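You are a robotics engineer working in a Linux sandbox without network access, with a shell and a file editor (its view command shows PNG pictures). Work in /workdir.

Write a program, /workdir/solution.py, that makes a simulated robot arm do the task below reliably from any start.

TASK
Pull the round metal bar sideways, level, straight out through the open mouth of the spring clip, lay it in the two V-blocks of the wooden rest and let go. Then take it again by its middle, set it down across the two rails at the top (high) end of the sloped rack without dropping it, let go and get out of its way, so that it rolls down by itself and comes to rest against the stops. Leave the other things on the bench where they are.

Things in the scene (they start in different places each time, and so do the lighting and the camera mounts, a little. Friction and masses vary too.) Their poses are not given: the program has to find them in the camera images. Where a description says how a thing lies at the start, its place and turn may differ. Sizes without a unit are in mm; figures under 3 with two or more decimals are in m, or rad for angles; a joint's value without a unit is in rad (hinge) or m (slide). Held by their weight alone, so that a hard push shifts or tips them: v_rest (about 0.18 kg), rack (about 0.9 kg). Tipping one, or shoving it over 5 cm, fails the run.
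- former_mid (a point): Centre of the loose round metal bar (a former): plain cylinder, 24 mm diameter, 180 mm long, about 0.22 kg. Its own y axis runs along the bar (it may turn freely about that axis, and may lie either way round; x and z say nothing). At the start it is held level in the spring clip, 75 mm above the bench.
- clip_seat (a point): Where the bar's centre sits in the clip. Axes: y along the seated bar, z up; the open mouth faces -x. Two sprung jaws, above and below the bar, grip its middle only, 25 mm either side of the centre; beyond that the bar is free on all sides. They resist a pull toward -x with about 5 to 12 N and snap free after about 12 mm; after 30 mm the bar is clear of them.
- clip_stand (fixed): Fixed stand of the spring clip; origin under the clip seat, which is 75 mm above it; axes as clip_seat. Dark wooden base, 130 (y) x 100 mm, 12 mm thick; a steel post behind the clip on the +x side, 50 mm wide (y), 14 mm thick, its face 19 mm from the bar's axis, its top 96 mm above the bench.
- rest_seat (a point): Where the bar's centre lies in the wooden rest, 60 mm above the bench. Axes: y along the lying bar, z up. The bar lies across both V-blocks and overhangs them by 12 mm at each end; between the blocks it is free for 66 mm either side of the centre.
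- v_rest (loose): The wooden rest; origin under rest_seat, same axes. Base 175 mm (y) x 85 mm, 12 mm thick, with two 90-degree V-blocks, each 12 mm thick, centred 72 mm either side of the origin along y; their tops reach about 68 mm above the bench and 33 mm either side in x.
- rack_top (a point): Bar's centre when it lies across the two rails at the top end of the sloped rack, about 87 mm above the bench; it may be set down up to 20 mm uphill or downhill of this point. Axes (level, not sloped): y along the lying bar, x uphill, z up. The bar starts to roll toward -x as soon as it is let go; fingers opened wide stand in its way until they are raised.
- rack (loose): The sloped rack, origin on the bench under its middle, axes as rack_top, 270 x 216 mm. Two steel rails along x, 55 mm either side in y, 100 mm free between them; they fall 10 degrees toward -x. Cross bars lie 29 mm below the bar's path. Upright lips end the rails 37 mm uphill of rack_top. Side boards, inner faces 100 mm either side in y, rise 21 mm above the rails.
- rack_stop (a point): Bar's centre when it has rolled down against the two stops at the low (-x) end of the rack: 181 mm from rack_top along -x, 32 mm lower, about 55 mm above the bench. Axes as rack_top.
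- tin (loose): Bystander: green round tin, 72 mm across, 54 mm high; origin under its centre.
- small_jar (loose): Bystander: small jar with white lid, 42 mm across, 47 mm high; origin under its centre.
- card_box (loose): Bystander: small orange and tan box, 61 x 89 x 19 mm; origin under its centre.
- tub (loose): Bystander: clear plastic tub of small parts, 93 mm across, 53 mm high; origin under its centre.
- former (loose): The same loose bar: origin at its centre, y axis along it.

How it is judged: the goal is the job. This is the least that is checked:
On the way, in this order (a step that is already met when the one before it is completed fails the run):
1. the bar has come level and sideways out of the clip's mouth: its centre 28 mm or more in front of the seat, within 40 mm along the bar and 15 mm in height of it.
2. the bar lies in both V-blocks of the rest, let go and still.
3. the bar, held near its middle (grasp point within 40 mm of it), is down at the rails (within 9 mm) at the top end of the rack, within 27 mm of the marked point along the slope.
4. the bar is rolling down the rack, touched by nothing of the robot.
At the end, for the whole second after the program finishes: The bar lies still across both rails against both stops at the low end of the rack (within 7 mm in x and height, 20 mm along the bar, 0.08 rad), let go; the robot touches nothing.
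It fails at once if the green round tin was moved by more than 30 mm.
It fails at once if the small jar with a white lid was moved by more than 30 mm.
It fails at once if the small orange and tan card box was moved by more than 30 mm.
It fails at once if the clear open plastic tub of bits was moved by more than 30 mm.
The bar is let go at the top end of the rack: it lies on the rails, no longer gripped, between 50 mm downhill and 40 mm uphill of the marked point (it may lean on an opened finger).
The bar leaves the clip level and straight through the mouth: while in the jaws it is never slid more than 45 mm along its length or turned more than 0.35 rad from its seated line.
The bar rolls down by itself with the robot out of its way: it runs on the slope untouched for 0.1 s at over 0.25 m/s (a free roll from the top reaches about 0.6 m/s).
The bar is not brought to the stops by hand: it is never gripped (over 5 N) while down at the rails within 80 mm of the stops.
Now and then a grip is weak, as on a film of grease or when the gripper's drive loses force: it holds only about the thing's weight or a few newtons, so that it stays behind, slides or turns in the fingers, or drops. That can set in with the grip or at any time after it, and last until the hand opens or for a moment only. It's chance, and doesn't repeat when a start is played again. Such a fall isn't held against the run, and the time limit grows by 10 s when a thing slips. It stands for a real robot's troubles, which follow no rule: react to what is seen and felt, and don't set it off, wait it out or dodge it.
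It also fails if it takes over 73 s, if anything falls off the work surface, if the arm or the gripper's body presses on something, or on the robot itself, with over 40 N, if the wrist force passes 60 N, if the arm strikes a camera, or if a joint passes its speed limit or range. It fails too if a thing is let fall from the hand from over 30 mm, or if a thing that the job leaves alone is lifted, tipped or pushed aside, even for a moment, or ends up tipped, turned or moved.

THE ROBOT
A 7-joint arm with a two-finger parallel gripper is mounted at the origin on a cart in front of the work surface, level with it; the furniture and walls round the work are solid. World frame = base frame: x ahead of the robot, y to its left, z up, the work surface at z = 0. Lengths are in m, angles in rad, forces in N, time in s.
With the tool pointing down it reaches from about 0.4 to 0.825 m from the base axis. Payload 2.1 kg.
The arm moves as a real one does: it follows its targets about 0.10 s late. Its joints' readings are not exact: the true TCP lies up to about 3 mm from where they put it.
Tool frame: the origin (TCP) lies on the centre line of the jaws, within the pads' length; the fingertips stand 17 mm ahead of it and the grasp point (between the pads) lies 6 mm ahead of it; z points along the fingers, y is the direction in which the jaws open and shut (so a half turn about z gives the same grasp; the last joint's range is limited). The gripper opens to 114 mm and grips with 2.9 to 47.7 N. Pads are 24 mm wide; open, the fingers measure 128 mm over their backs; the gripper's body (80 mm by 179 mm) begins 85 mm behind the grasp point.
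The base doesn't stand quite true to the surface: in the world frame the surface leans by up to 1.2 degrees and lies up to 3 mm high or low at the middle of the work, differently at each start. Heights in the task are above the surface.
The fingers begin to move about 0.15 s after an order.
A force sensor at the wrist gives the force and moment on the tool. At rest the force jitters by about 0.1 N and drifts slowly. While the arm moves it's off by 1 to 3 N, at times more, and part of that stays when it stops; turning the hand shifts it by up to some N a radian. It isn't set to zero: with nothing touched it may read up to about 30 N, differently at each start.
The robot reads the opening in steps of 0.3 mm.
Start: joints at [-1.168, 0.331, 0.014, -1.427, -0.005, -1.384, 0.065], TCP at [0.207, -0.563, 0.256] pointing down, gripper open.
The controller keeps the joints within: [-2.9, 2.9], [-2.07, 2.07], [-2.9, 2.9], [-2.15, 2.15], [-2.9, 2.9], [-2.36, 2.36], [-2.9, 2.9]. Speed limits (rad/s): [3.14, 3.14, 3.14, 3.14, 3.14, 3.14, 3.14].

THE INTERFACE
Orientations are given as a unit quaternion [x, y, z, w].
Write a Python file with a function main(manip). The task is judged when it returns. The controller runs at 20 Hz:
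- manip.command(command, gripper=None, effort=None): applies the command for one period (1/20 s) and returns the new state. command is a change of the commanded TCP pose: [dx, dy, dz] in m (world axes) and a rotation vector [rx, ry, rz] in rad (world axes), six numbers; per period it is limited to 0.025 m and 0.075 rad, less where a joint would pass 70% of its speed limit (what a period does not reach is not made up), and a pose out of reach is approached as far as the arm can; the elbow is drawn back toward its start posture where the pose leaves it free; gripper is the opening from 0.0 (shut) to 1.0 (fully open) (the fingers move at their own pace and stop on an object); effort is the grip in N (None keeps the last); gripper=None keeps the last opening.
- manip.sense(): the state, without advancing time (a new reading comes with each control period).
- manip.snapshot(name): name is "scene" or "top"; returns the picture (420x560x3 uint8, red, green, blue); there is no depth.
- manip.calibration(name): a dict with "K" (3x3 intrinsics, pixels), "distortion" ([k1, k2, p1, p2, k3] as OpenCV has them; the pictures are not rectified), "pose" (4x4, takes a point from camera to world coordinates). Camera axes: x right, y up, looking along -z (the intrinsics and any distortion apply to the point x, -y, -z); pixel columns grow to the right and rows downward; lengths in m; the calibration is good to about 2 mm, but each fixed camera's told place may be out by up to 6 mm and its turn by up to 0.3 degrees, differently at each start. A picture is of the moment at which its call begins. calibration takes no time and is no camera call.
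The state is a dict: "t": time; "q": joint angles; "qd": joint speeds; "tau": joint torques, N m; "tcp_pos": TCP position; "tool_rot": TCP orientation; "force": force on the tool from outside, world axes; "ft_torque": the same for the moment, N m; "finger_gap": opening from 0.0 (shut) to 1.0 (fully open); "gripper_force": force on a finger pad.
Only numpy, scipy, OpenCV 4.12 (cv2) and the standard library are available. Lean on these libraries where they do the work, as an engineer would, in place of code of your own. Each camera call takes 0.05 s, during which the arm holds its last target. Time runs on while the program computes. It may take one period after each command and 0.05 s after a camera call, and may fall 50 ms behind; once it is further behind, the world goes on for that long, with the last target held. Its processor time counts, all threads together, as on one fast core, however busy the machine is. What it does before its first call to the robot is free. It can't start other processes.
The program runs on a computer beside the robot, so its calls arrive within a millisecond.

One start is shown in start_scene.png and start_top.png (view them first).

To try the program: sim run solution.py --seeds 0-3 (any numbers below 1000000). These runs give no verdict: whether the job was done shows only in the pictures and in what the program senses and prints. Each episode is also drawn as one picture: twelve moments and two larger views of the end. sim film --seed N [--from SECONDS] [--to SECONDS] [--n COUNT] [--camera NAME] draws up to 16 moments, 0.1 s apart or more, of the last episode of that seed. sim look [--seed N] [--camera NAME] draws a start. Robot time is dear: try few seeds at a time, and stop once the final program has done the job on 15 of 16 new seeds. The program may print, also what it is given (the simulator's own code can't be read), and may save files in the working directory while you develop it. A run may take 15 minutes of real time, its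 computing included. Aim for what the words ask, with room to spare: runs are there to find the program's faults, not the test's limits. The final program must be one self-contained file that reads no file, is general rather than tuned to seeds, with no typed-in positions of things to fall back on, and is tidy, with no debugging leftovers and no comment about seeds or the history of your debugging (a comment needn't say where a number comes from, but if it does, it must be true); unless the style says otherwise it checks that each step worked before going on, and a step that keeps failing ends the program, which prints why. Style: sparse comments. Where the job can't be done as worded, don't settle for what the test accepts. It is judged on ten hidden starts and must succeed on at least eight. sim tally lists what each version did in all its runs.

```bash
cd /workdir; ls -la; sim --help; nproc; python3 -c "import cv2,scipy;print(cv2.__version__,scipy.__version__)"; python3 -c "import matplotlib"
```

View /workdir/start_scene.png

View /workdir/start_top.png

```text
total 716
drwxr-xr-x  3 agent agent   4096 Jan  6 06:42 .
drwxr-xr-x 23 root  root    4096 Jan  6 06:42 ..
drwxr-xr-x  2 agent agent   4096 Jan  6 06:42 pics
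-rw-r--r--  1 agent agent 389243 Jan  1  1970 start_scene.png
-rw-r--r--  1 agent agent 326596 Jan  1  1970 start_top.png
usage: sim [-h] {run,look,film,tally} ...

positional arguments:
  {run,look,film,tally}

options:
  -h, --help            show this help message and exit
4
4.12.0 1.16.1
Traceback (most recent call last):
  File "<string>", line 1, in <module>
    import matplotlib
ModuleNotFoundError: No module named 'matplotlib'
```

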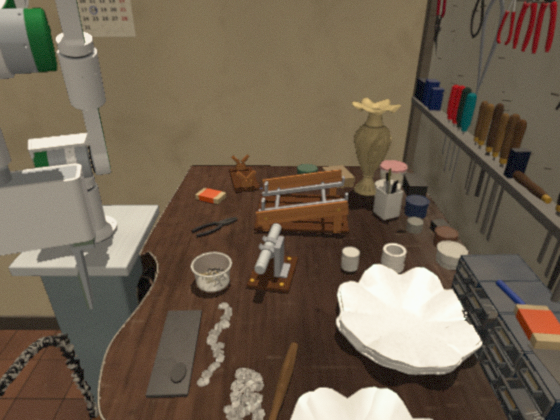

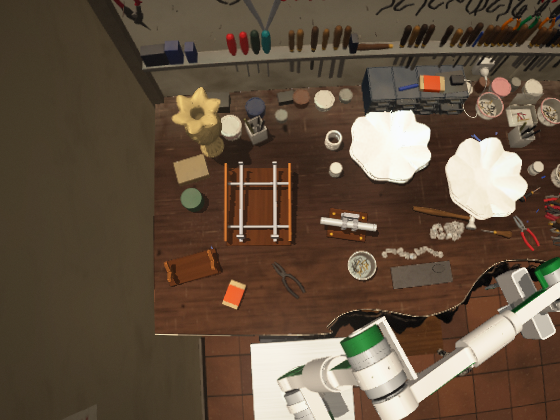

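```bash
cd /workdir; sim run --help; sim look --help; sim film --help; sim tally --help; ls pics
cat > probe.py <<'E'
import numpy as np, cv2, pickle, os, time
def main(manip):
    d={}
    for n in ('top','scene'):
        d[n]=[manip.snapshot(n) for _ in range(4)]
        d[n+'_cal']=manip.calibration(n)
    d['s']=manip.sense()
    print(d['top_cal'],d['scene_cal'],d['s'])
    os.makedirs('data',exist_ok=True)
    pickle.dump(d,open('data/p_%d.pkl'%(time.time()*1000),'wb'))
E
sim run probe.py --seeds 0-1; ls data pics
```

```text
usage: sim run [-h] [--seeds SEEDS] [--film] program

positional arguments:
  program

options:
  -h, --help     show this help message and exit
  --seeds SEEDS
  --film
usage: sim look [-h] [--seed SEED] [--camera CAMERA]

options:
  -h, --help       show this help message and exit
  --seed SEED
  --camera CAMERA
usage: sim film [-h] [--seed SEED] [--from START] [--to STOP] [--n N]
                [--camera CAMERA]

options:
  -h, --help       show this help message and exit
  --seed SEED
  --from START
  --to STOP
  --n N
  --camera CAMERA
usage: sim tally [-h] [program]

positional arguments:
  program

options:
  -h, --help  show this help message and exit
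seed 0: ran (1.7 s)
  peaks (forces smoothed over 0.04 s; joint_speed as a share of its limit): {'wrist_N': 0.16, 'joint_speed': 0.0}
  printed:
    {'K': array([[451.22389848,   0.        , 288.98905233],
           [  0.        , 451.22389848, 209.49587234],
           [  0.        ,   0.        ,   1.        ]]), 'distortion': array([-0.14356598,  0.        ,  0.        ,  0.        ,  0.        ]), 'pose': array([[-0.00358304,  0.97677551, -0.21423528,  0.2629775 ],
           [-0.99994368, -0.00563982, -0.00899013,  0.02767959],
           [-0.00998958,  0.21419101,  0.97674071,  1.49281659],
           [ 0.        ,  0.        ,  0.        ,  1.        ]])} {'K': array([[404.8896611 ,   0.        , 283.26132532],
           [  0.        , 404.8896611 , 208.40186493],
           [  0.        ,   0.        ,   1.        ]]), 'distortion': array([-0.02719626,  0.        ,  0.        ,  0.        ,  0.        ]), 'pose': array([[ 0.99863596,  0.04509487, -0.02631863,  0.5162638 ],
           [-0.04381354,  0.44956322, -0.89217335, -0.98501942],
           [-0.02840055,  0.8921095 ,  0.45092577,  0.59045453],
           [ 0.        ,  0.        ,  0.        ,  1.        ]])} {'t': 0.4, 'q': array([-1.16644627e+00,  3.34751042e-01,  1.73871037e-02, -1.42724216e+00,
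            8.51789312e-06, -1.38367234e+00,  6.60157021e-02]), 'qd': array([-1.19196921e-03, -4.68158747e-05, -6.36869785e-04, -6.00928677e-04,
           -1.45333560e-03, -2.31993842e-04, -1.00070937e-03]), 'tau': array([ -0.10148244, -19.01745587,  -0.87422719,  12.52615165,
            -0.41224247,  -0.18152867,   0.04326876]), 'tcp_pos': array([ 0.2107942 , -0.56205212,  0.25276719]), 'tool_rot': array([ 8.20778548e-01, -5.71235803e-01, -2.49044303e-04, -3.48864836e-03]), 'force': array([  4.07333054,   7.74779752, -13.07480872]), 'ft_torque': array([ 0.24472872, -0.01794545,  0.06664354]), 'gripper_force': 0.0, 'finger_gap': 1.0000176149374669}
seed 1: ran (1.7 s)
  peaks (forces smoothed over 0.04 s; joint_speed as a share of its limit): {'wrist_N': 0.48, 'joint_speed': 0.01}
  printed:
    {'K': array([[451.22389848,   0.        , 288.98905233],
           [  0.        , 451.22389848, 209.49587234],
           [  0.        ,   0.        ,   1.        ]]), 'distortion': array([-0.14356598,  0.        ,  0.        ,  0.        ,  0.        ]), 'pose': array([[-0.01891537,  0.98412526, -0.17646442,  0.28687491],
           [-0.99981452, -0.0179787 ,  0.00690547,  0.03523505],
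           [ 0.00362325,  0.17656231,  0.9842828 ,  1.49006019],
           [ 0.        ,  0.        ,  0.        ,  1.        ]])} {'K': array([[404.8896611 ,   0.        , 283.26132532],
           [  0.        , 404.8896611 , 208.40186493],
           [  0.        ,   0.        ,   1.        ]]), 'distortion': array([-0.02719626,  0.        ,  0.        ,  0.        ,  0.        ]), 'pose': array([[ 0.99849091,  0.03989476, -0.03774009,  0.54220584],
           [-0.05202839,  0.46724496, -0.88259571, -0.95933945],
           [-0.01757708,  0.88322735,  0.4686155 ,  0.60299792],
           [ 0.        ,  0.        ,  0.        ,  1.        ]])} {'t': 0.4, 'q': array([-1.16974985e+00,  3.34750839e-01,  1.69683676e-02, -1.42712148e+00,
           -4.58618216e-04, -1.38240755e+00,  6.34297066e-02]), 'qd': array([-0.00073892, -0.00053286, -0.00107617, -0.00151539, -0.00848471,
           -0.00554723, -0.00373991]), 'tau': array([ 4.59583780e-01, -1.91012267e+01, -4.49022335e-01,  1.25128187e+01,
           -3.01956451e-01, -2.31317232e-01,  4.67995018e-03]), 'tcp_pos': array([ 0.20875934, -0.56328368,  0.25284798]), 'tool_rot': array([ 8.20486111e-01, -5.71659193e-01,  1.98870372e-04, -2.87573302e-03]), 'force': array([ 0.85685345, -7.49641263, -3.11137617]), 'ft_torque': array([0.01053491, 0.04493463, 0.01831685]), 'gripper_force': 0.0, 'finger_gap': 1.0000176149374669}
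2 run
data:
p_1799217751785.pkl
p_1799217751915.pkl

pics:
```

```bash
cd /workdir; sim look --seed 2; sim look --seed 3 --camera top; sim look --seed 3 --camera foo; ls -la . pics; sim tally
python3 -c "
import pickle,glob,cv2,numpy as np
for i,f in enumerate(sorted(glob.glob('data/p_*'))):
    d=pickle.load(open(f,'rb'))
    for n in ('top','scene'):
        a=np.array(d[n]).astype(float); print(a.std(0).mean())
        m=a.mean(0).astype(np.uint8)[...,::-1]
        c=m[110:340,140:420] if n=='top' else m[120:330,150:430]
        cv2.imwrite(f'pics/z{i}{n}.png',cv2.resize(c,None,fx=4,fy=4,interpolation=cv2.INTER_CUBIC))
"
```

```text
picture: /workdir/pics/look_1.png
picture: /workdir/pics/look_2.png
.:
total 724
drwxr-xr-x  4 agent agent   4096 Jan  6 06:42 .
drwxr-xr-x 23 root  root    4096 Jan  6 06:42 ..
drwxr-xr-x  2 agent agent   4096 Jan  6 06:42 data
drwxr-xr-x  2 agent agent   4096 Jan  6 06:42 pics
-rw-r--r--  1 agent agent    364 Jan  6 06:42 probe.py
-rw-r--r--  1 agent agent 389243 Jan  1  1970 start_scene.png
-rw-r--r--  1 agent agent 326596 Jan  1  1970 start_top.png

pics:
total 712
drwxr-xr-x 2 agent agent   4096 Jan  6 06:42 .
drwxr-xr-x 4 agent agent   4096 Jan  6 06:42 ..
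-rw-r--r-- 1 agent agent 392132 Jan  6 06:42 look_1.png
-rw-r--r-- 1 agent agent 325291 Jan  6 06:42 look_2.png
version 1, probe.py: 2 runs, on seeds 0-1; peak wrist force 0 N, highest fall 0 mm, largest shift of a thing to be left alone 0 mm
The program as it stands hasn't run.
0.6650649907793432
1.8725401065445404
0.6273516430091559
1.8611007771119923
refused: cameras: scene, top
```

View /workdir/pics/z0top.png

View /workdir/pics/z0scene.png

View /workdir/pics/z1top.png

View /workdir/pics/z1scene.png

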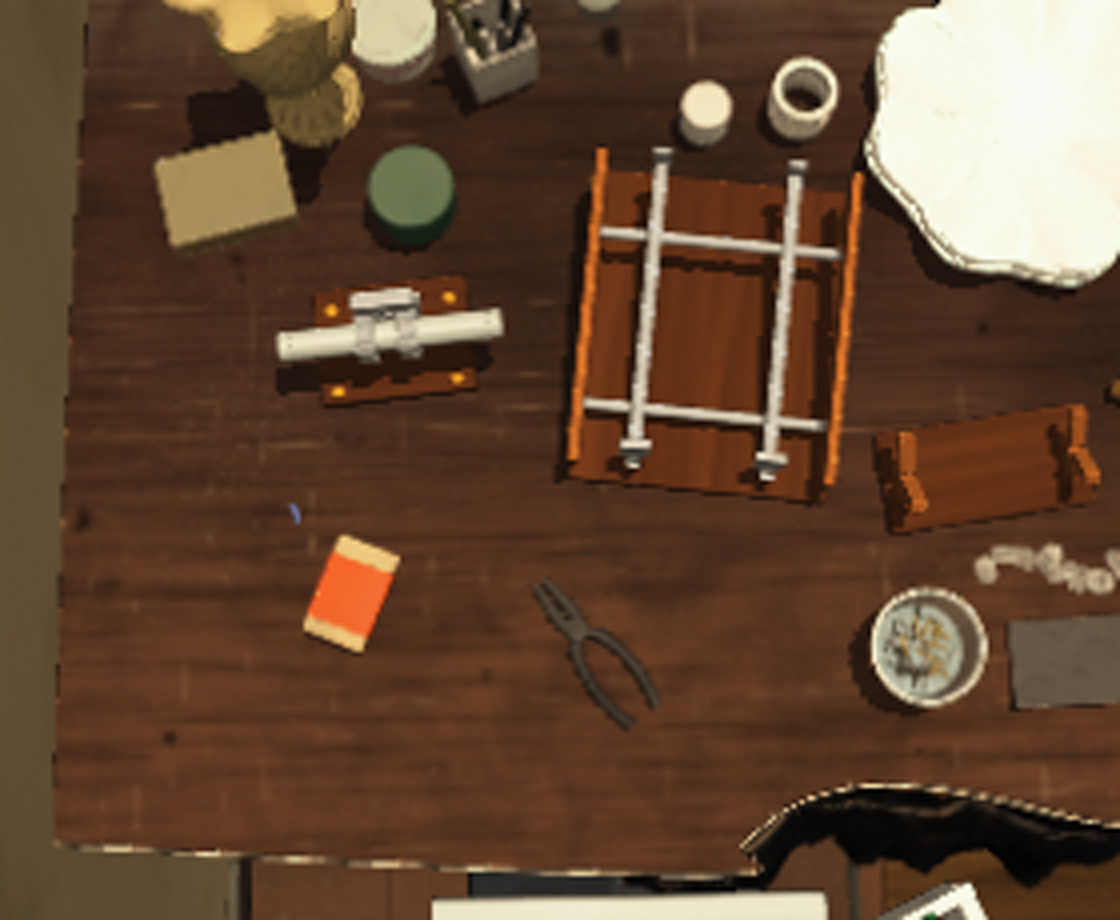

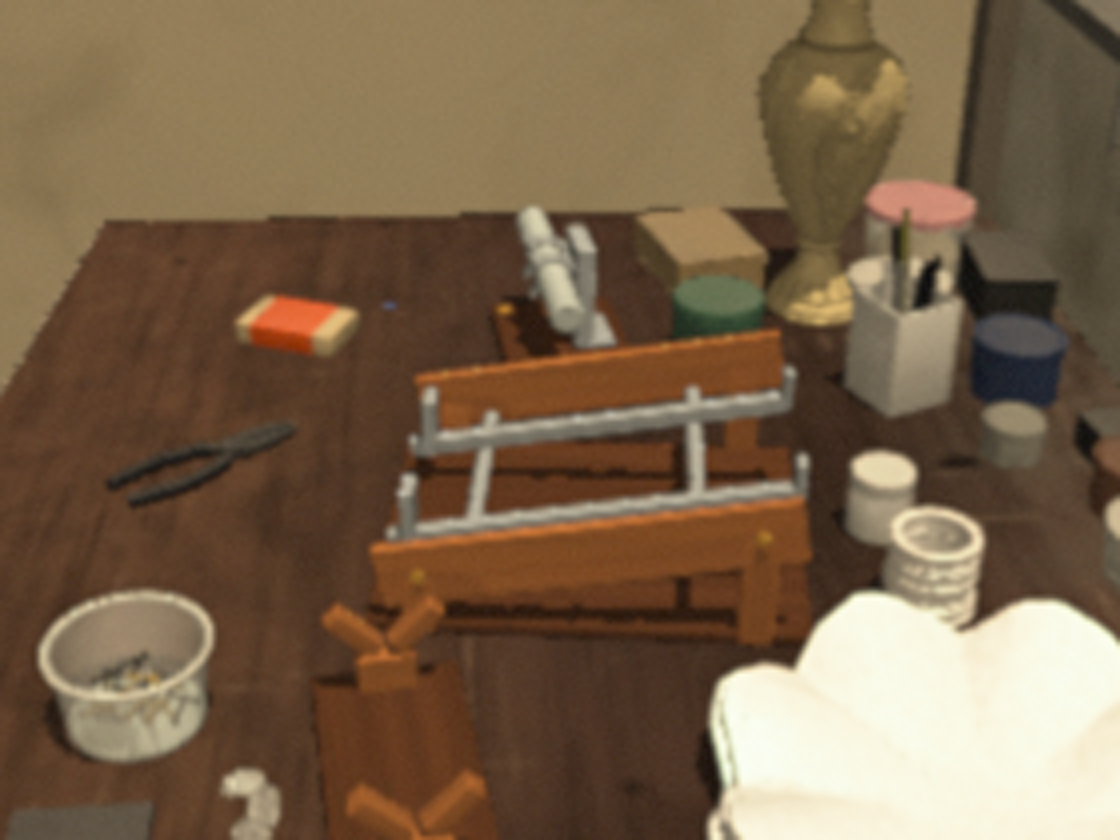

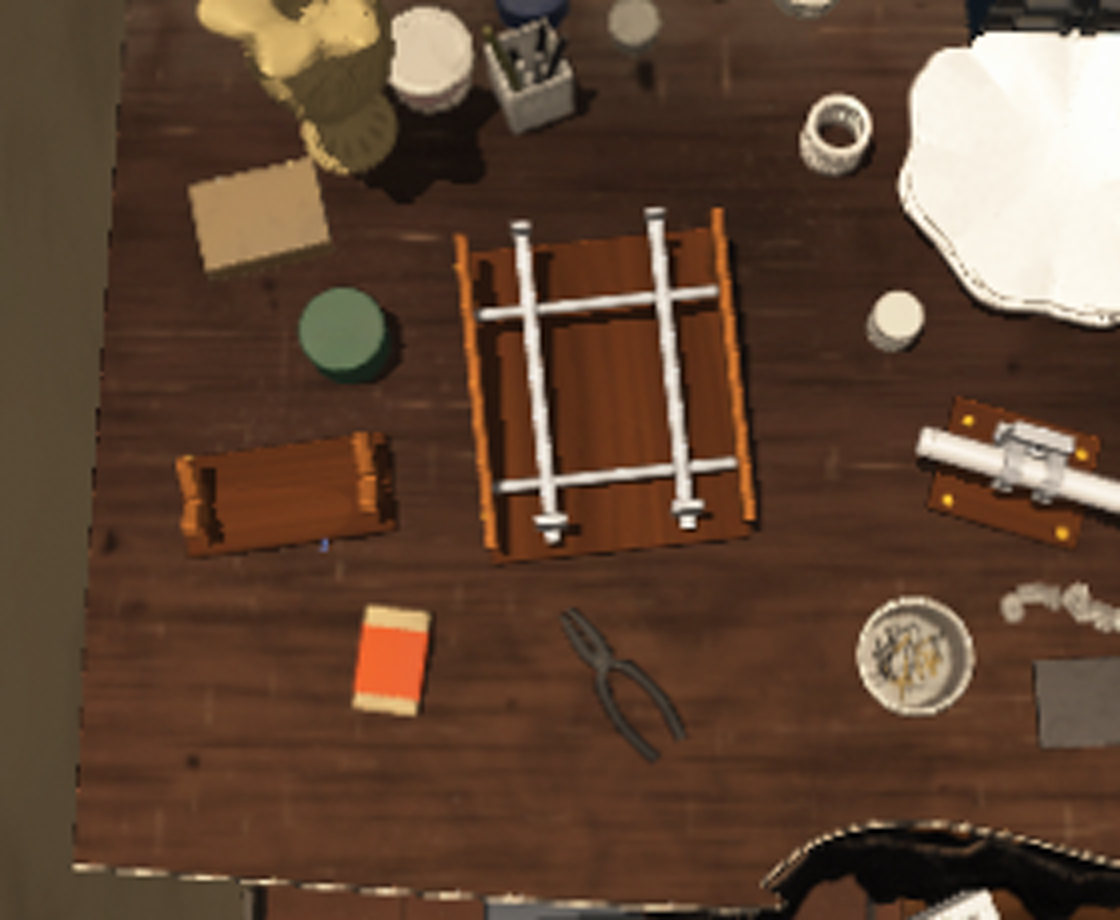

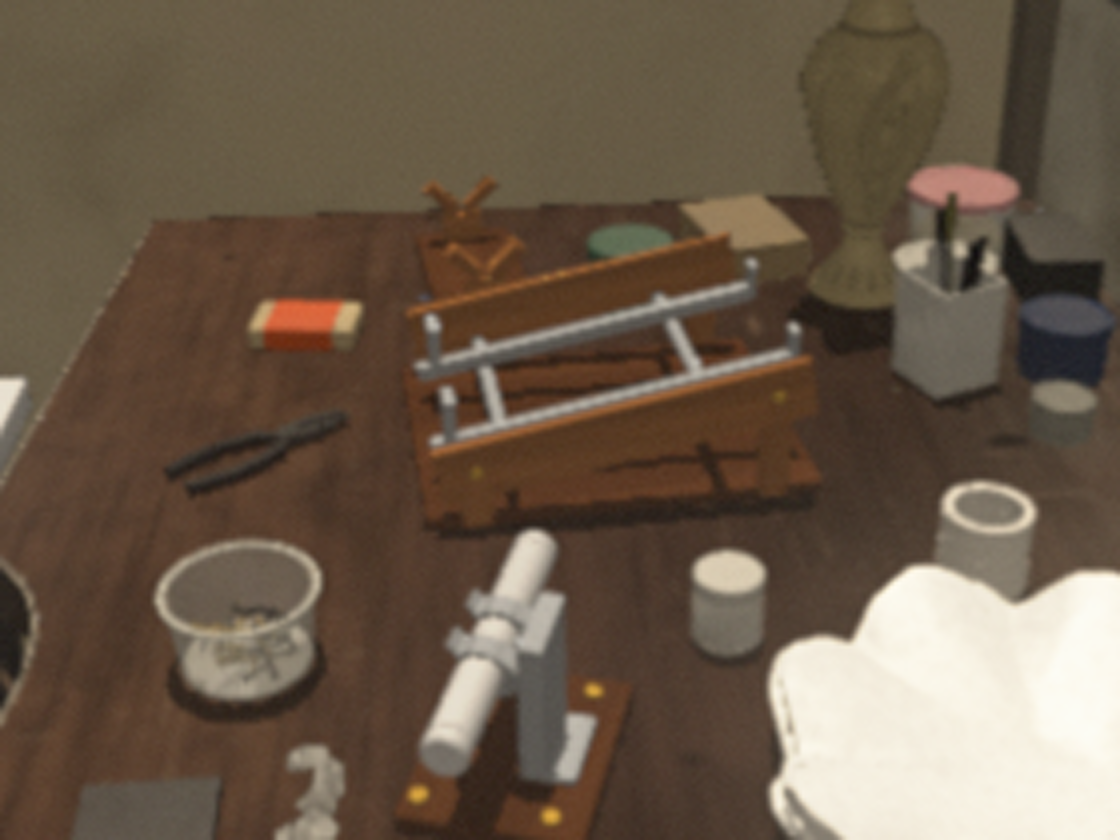

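```bash
cd /workdir; mkdir -p looks; for s in $(seq 2 21); do f=$(sim look --seed $s --camera top | awk '{print $2}'); mv $f looks/top_$s.png; done
python3 -c "
import cv2,numpy as np
ims=[cv2.resize(cv2.imread(f'looks/top_{s}.png')[100:340,130:430],None,fx=1.3,fy=1.3) for s in range(2,22)]
cv2.imwrite('pics/m.png',np.vstack([np.hstack(ims[i:i+5]) for i in range(0,20,5)]))"
```

View /workdir/pics/m.png

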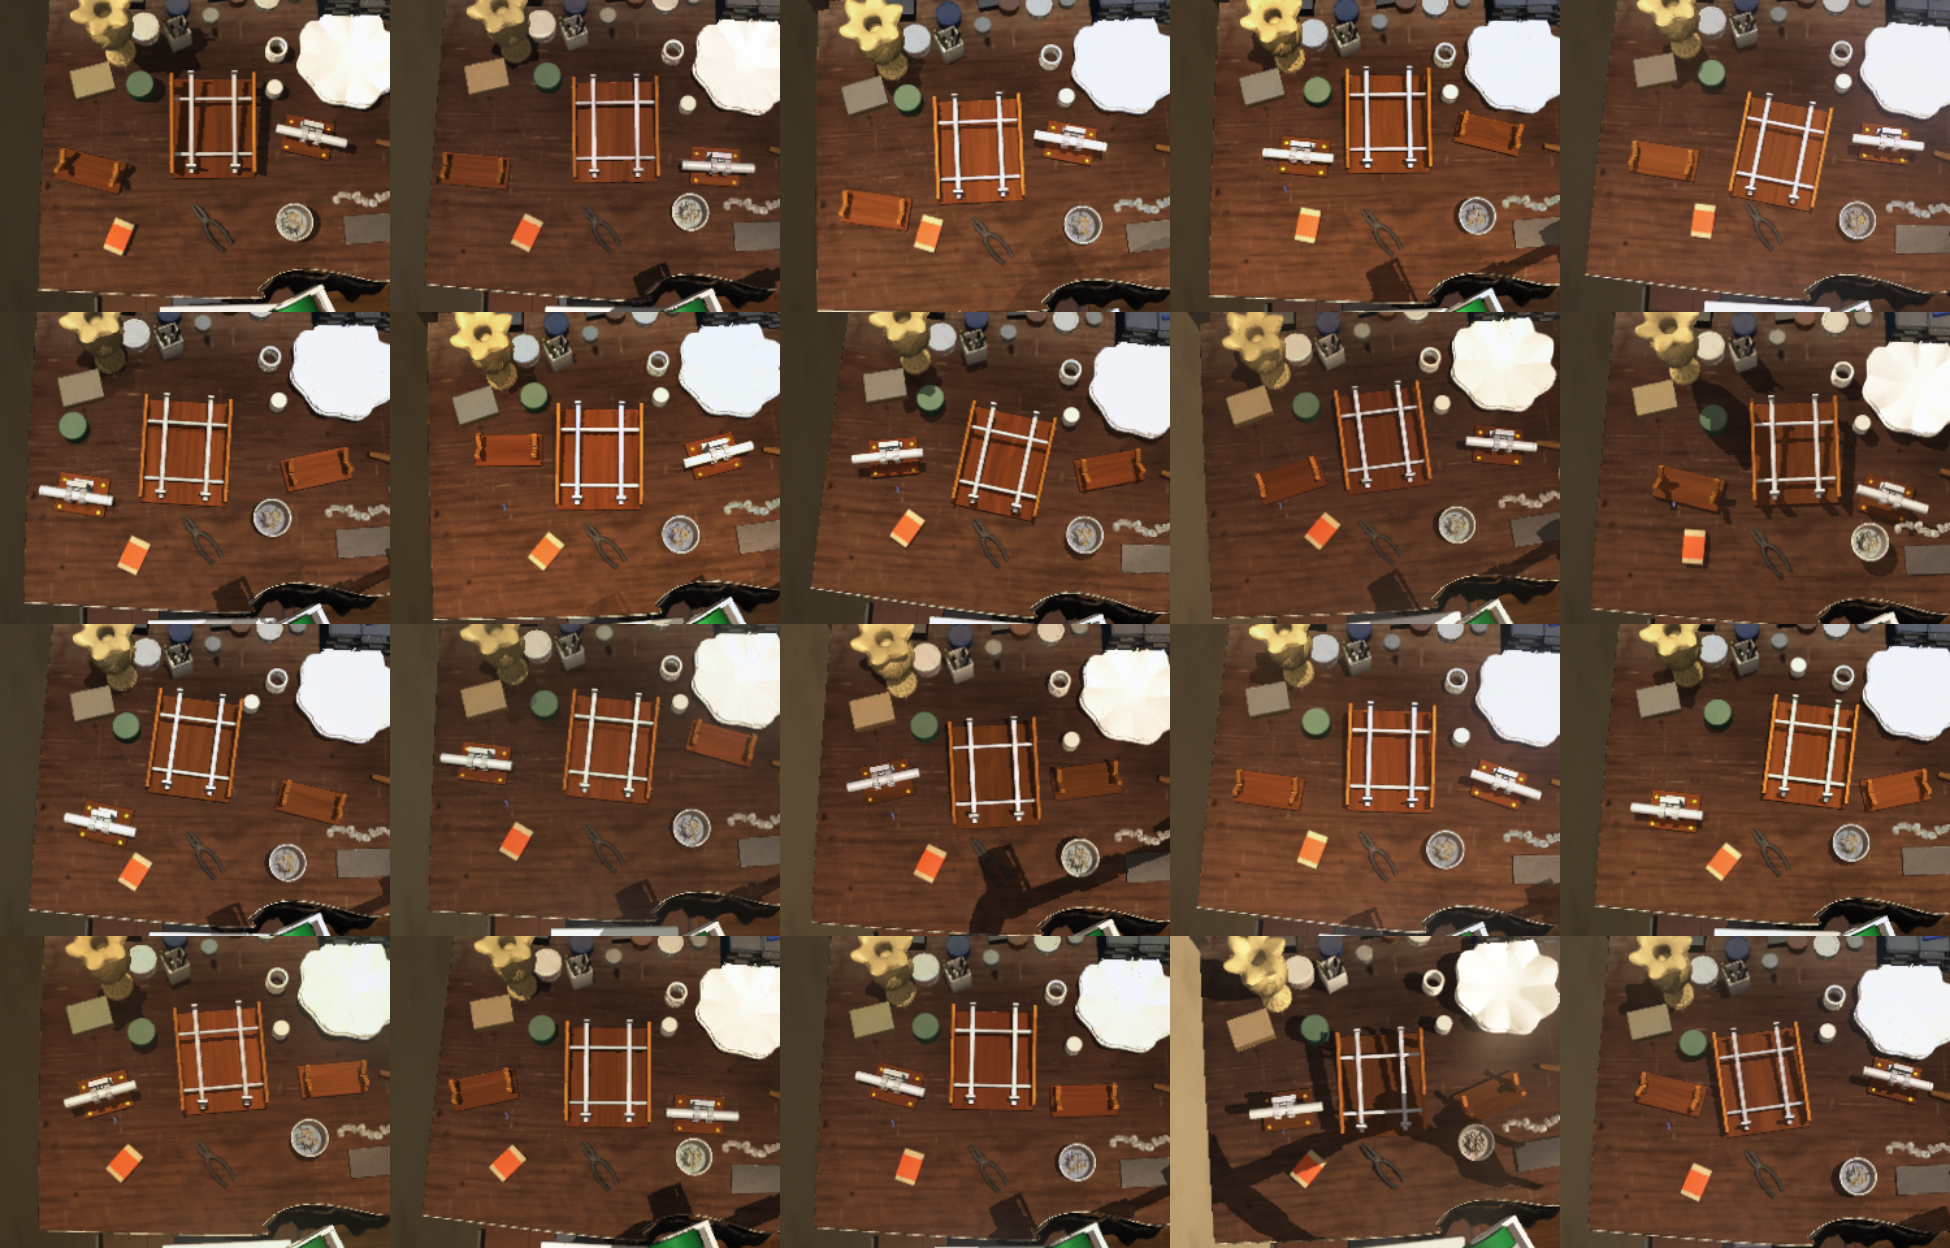

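```bash
cd /workdir; sed -i "/print(/d" probe.py; sed -i 's/range(4)/range(2)/' probe.py
for s in 2 4 9 10 11 13 14 20; do sim run probe.py --seeds $s >/dev/null; mv $(ls -t data/p_* | head -1) data/s$s.pkl; done
a=($(ls data/p_*)); mv ${a[0]} data/s0.pkl; mv ${a[1]} data/s1.pkl; ls data
cat > probe2.py <<'E'
import numpy as np, cv2, pickle, os, time
from scipy.spatial.transform import Rotation as R
def main(m):
    log=[];shots=[]
    s=m.sense(); P=[s['tcp_pos'].copy(),R.from_quat(s['tool_rot'])]
    def go(p,r,T,g=None,wait=8):
        p0,r0=P; n=int(T*20); w=(r*r0.inv()).as_rotvec(); last=0
        for i in range(1,n+wait+1):
            u=min(1,i/n); u=u*u*(3-2*u)
            s=m.command(np.r_[(np.array(p)-p0)*(u-last),w*(u-last)],gripper=g); last=u
            log.append(dict(s,cmd=p0+(np.array(p)-p0)*u))
        P[:]=[np.array(p),r]
        print(round(s['t'],2),(s['tcp_pos']-p).round(4),(R.from_quat(s['tool_rot'])*r.inv()).as_rotvec().round(4),s['q'].round(2),s['force'].round(2),s['ft_torque'].round(3),s['finger_gap'])
    def shot():
        shots.append((m.sense(),m.snapshot('top'),m.snapshot('scene')))
    down=R.from_matrix([[0,-1,0],[-1,0,0],[0,0,-1]])
    shot()
    go([.5,-.28,.2],down,1.5,.5);shot()
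    go([.5,-.28,.15],down,.6,0.);shot()
    go([.55,-.28,.2],R.from_rotvec([0,-.8,0])*down,1.2,.5);shot()
    go([.55,0,.22],down,1.5,.5);shot()
    go([.5,.3,.15],down,1.5,.5);shot()
    pickle.dump((log,shots,m.calibration('top'),m.calibration('scene')),open('data/move.pkl','wb'))
E
sim run probe2.py --seeds 1
python3 -c "
import pickle,cv2,numpy as np
log,sh,_,_=pickle.load(open('data/move.pkl','rb'))
cv2.imwrite('pics/m.png',np.vstack([np.hstack([s[k] for s in sh[i:i+3]]) for i in (0,3) for k in (1,2)])[...,::-1])
for l in log[::3]: print(round(l['t'],2),((l['tcp_pos']-l['cmd'])*1e3).round(1),l['force'].round(1),l['ft_torque'].round(3),round(l['finger_gap'],3))
"
```

View /workdir/pics/m.png

```text
s0.pkl
s1.pkl
s10.pkl
s11.pkl
s13.pkl
s14.pkl
s2.pkl
s20.pkl
s4.pkl
s9.pkl
seed 1: ran (10.2 s)
  peaks (forces smoothed over 0.04 s; joint_speed as a share of its limit): {'wrist_N': 1.26, 'joint_speed': 0.62}
  printed:
    2.0 [-0.0041 -0.0025  0.003 ] [-0.0041  0.0061 -0.0085] [-0.54  0.29  0.12 -1.61 -0.04 -1.26  1.16] [-0.71 -8.25 -3.3 ] [0.003 0.014 0.037] 0.498749339439845
    3.1 [-0.0032 -0.0001  0.0025] [-0.0029  0.0065 -0.0027] [-0.5   0.33  0.07 -1.67 -0.03 -1.15  1.15] [-1.07 -8.21 -3.19] [0.016 0.002 0.026] 0.00503787211555399
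    4.8 [-0.0033 -0.0015  0.0023] [-0.0037  0.007  -0.0031] [-0.72  0.1   0.05 -2.01  0.94 -0.57  0.2 ] [-4.21 -8.07 -3.23] [ 0.009  0.447 -0.063] 0.498749339439845
    6.8 [-0.0038 -0.0022  0.0029] [-0.004   0.0076 -0.0069] [-0.11  0.21  0.21 -1.65 -0.05 -1.29  1.69] [-0.88 -7.8  -4.39] [ 0.018 -0.006  0.034] 0.498749339439845
    8.8 [-0.0031 -0.0018  0.0029] [-0.0061  0.008  -0.0046] [ 0.43  0.33  0.22 -1.66 -0.08 -1.17  2.25] [-0.67 -8.3  -3.5 ] [ 0.022 -0.004  0.033] 0.498749339439845
seed 1 drawn, picture: /workdir/pics/film_11_1.png
1 run
0.15 [-1.2 -1.   0.2] [ 0.8 -7.1 -3.1] [0.023 0.013 0.008] 1.0
0.3 [-11.9 -11.2   3.2] [ 0.5 -7.8 -2.8] [-0.024  0.037  0.022] 0.975
0.45 [-21.8 -19.1   5.5] [-0.5 -7.8 -3.1] [-0.003  0.039  0.015] 0.814
0.6 [-26.6 -24.4   6.7] [ 0.3 -7.2 -3.3] [0.005 0.036 0.021] 0.635
0.75 [-28.9 -27.6   7.5] [ 1.  -7.1 -6.8] [0.013 0.024 0.017] 0.509
0.9 [-28.2 -28.    7.8] [-0.2 -7.4 -3.4] [0.005 0.019 0.021] 0.501
1.05 [-24.1 -24.5   7.6] [-2.1 -8.5 -1.3] [0.018 0.005 0.021] 0.501
1.2 [-21.7 -20.7   9.3] [-0.2 -8.1 -4.3] [0.029 0.001 0.028] 0.499
1.35 [-18.3 -14.    6.5] [-0.6 -8.  -2.7] [ 0.052 -0.009  0.027] 0.499
1.5 [-11.1  -6.6   4.8] [-0.1 -8.4 -3.9] [ 0.024 -0.07   0.029] 0.499
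1.65 [-2.6  1.9  3.2] [-1.1 -7.  -3.6] [ 0.033 -0.022  0.034] 0.499
1.8 [-1.9  1.3  3.1] [-1.3 -7.9 -2.8] [0.02  0.003 0.025] 0.499
1.95 [-3.6 -1.9  3. ] [ 0.1 -8.  -3.6] [-0.003  0.003  0.036] 0.499
2.2 [-3.5  0.2  6.2] [-0.2 -7.8 -4.1] [0.042 0.002 0.033] 0.499
2.35 [ 1.7 -0.5 14.4] [ 0.4 -8.1 -2.5] [-0.023 -0.091  0.032] 0.426
2.5 [-2.   0.6 14.2] [ 0.1 -7.5 -3.2] [ 0.02  -0.001  0.03 ] 0.254
2.65 [-3.4 -1.   9. ] [-0.3 -7.9 -2.7] [ 0.019 -0.001  0.038] 0.076
2.8 [-3.3 -0.8  3. ] [-0.9 -8.2 -3.2] [0.023 0.005 0.033] 0.005
2.95 [-3.  -0.5  2.8] [-1.1 -8.3 -3.4] [0.013 0.003 0.029] 0.005
3.1 [-3.2 -0.1  2.5] [-1.1 -8.2 -3.2] [0.016 0.002 0.026] 0.005
3.35 [-2.9 -0.3 -0.1] [-1.9 -9.3 -4. ] [-0.002  0.008  0.021] 0.005
3.5 [-3.7  1.7 -2.5] [-1.2 -8.3 -4. ] [0.01  0.01  0.026] 0.134
3.65 [-5.   3.1 -3.6] [-1.4 -8.2 -5.1] [-0.001  0.111  0.026] 0.31
3.8 [-5.9  3.1 -4. ] [-0.8 -8.6 -3. ] [0.001 0.194 0.002] 0.474
3.95 [-6.4  2.6 -3.7] [-4.7 -8.6 -6.2] [ 0.022  0.26  -0.024] 0.499
4.1 [-8.2 -0.8 -3.2] [-3.8 -7.9 -3.4] [ 0.015  0.316 -0.044] 0.499
4.25 [-8.8 -3.8 -2. ] [-4.  -9.4 -3.8] [ 0.006  0.403 -0.054] 0.499
4.4 [-6.5 -3.6 -0.2] [-4.6 -8.1 -2.5] [ 0.008  0.436 -0.075] 0.499
4.55 [-4.3 -2.5  1.3] [-3.6 -8.2 -3.2] [ 0.013  0.429 -0.063] 0.499
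4.7 [-3.6 -2.   2.1] [-4.3 -8.7 -3.8] [ 0.011  0.444 -0.068] 0.499
4.95 [-3.1 -1.8  2.4] [-4.5 -8.9 -3.5] [-0.007  0.446 -0.072] 0.499
5.1 [-3.7 -9.6  1.3] [-4.2 -8.2 -3.6] [-0.026  0.445 -0.085] 0.499
5.25 [ -5.5 -17.   -0.7] [-4.2 -7.8 -5.6] [-0.026  0.426 -0.077] 0.499
5.4 [ -6.1 -21.3  -2. ] [-4.6 -9.8 -4.7] [-0.024  0.378 -0.057] 0.499
5.55 [ -5.7 -23.9  -1.9] [-1.4 -9.3 -1.8] [-0.014  0.318 -0.04 ] 0.499
5.7 [ -4.8 -23.   -0.3] [-3.8 -9.2 -4.5] [-0.011  0.255 -0.028] 0.499
5.85 [ -4.1 -20.    0.6] [-2.2 -8.4 -3.5] [-0.002  0.191 -0.003] 0.499
6.0 [ -3.7 -14.7   0.9] [-3.1 -9.9 -2.1] [0.058 0.108 0.015] 0.499
6.15 [ -4.  -10.1   1.3] [-0.3 -7.5 -3.4] [0.018 0.064 0.028] 0.499
6.3 [-4.2 -3.1  1.8] [-0.1 -8.2 -4.1] [0.043 0.027 0.026] 0.499
6.45 [-3.8  5.3  2.4] [-0.2 -7.7 -3.8] [0.073 0.002 0.042] 0.499
6.6 [-2.4  2.9  2.9] [-0.6 -8.1 -3.8] [0.014 0.006 0.036] 0.499
6.75 [-3.6 -1.1  2.9] [-0.4 -8.4 -3.1] [0.009 0.002 0.034] 0.499
7.0 [-2.7 -6.5  3.6] [-0.7 -8.6 -3.3] [-0.     0.001  0.037] 0.499
7.15 [  1.7 -13.8   7.1] [-1.  -6.8 -2.7] [-0.018 -0.017  0.034] 0.499
7.3 [  2.9 -20.2   6.7] [ -0.8 -10.8  -4.3] [-0.01  -0.006  0.038] 0.499
7.45 [  2.4 -24.7   7.6] [ 0.3 -8.5 -1.2] [-0.006 -0.013  0.028] 0.499
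7.6 [  3.  -26.8  10.2] [-1.1 -8.6 -3.8] [ 0.016 -0.004  0.037] 0.499
7.75 [  3.  -26.9  10.6] [ -1.9 -10.8  -1.3] [0.013 0.008 0.044] 0.499
7.9 [  1.5 -23.7   9.4] [-1.3 -8.5 -2.7] [ 0.012 -0.012  0.031] 0.499
8.05 [ -2.3 -17.    7. ] [-2.3 -6.3 -5. ] [0.04  0.016 0.029] 0.499
8.2 [ -2.7 -10.9   5.5] [-0.7 -6.  -4.6] [0.045 0.012 0.028] 0.499
8.35 [-4.2 -1.8  3.8] [-1.7 -7.6 -3.5] [0.07  0.025 0.031] 0.499
8.5 [-3.7  2.   2.6] [-0.5 -8.2 -3.5] [0.023 0.012 0.037] 0.499
8.65 [-2.3 -0.3  2.9] [-1.  -8.2 -3.4] [0.015 0.002 0.027] 0.499
8.8 [-3.1 -1.8  2.9] [-0.7 -8.3 -3.5] [ 0.022 -0.004  0.033] 0.499
```

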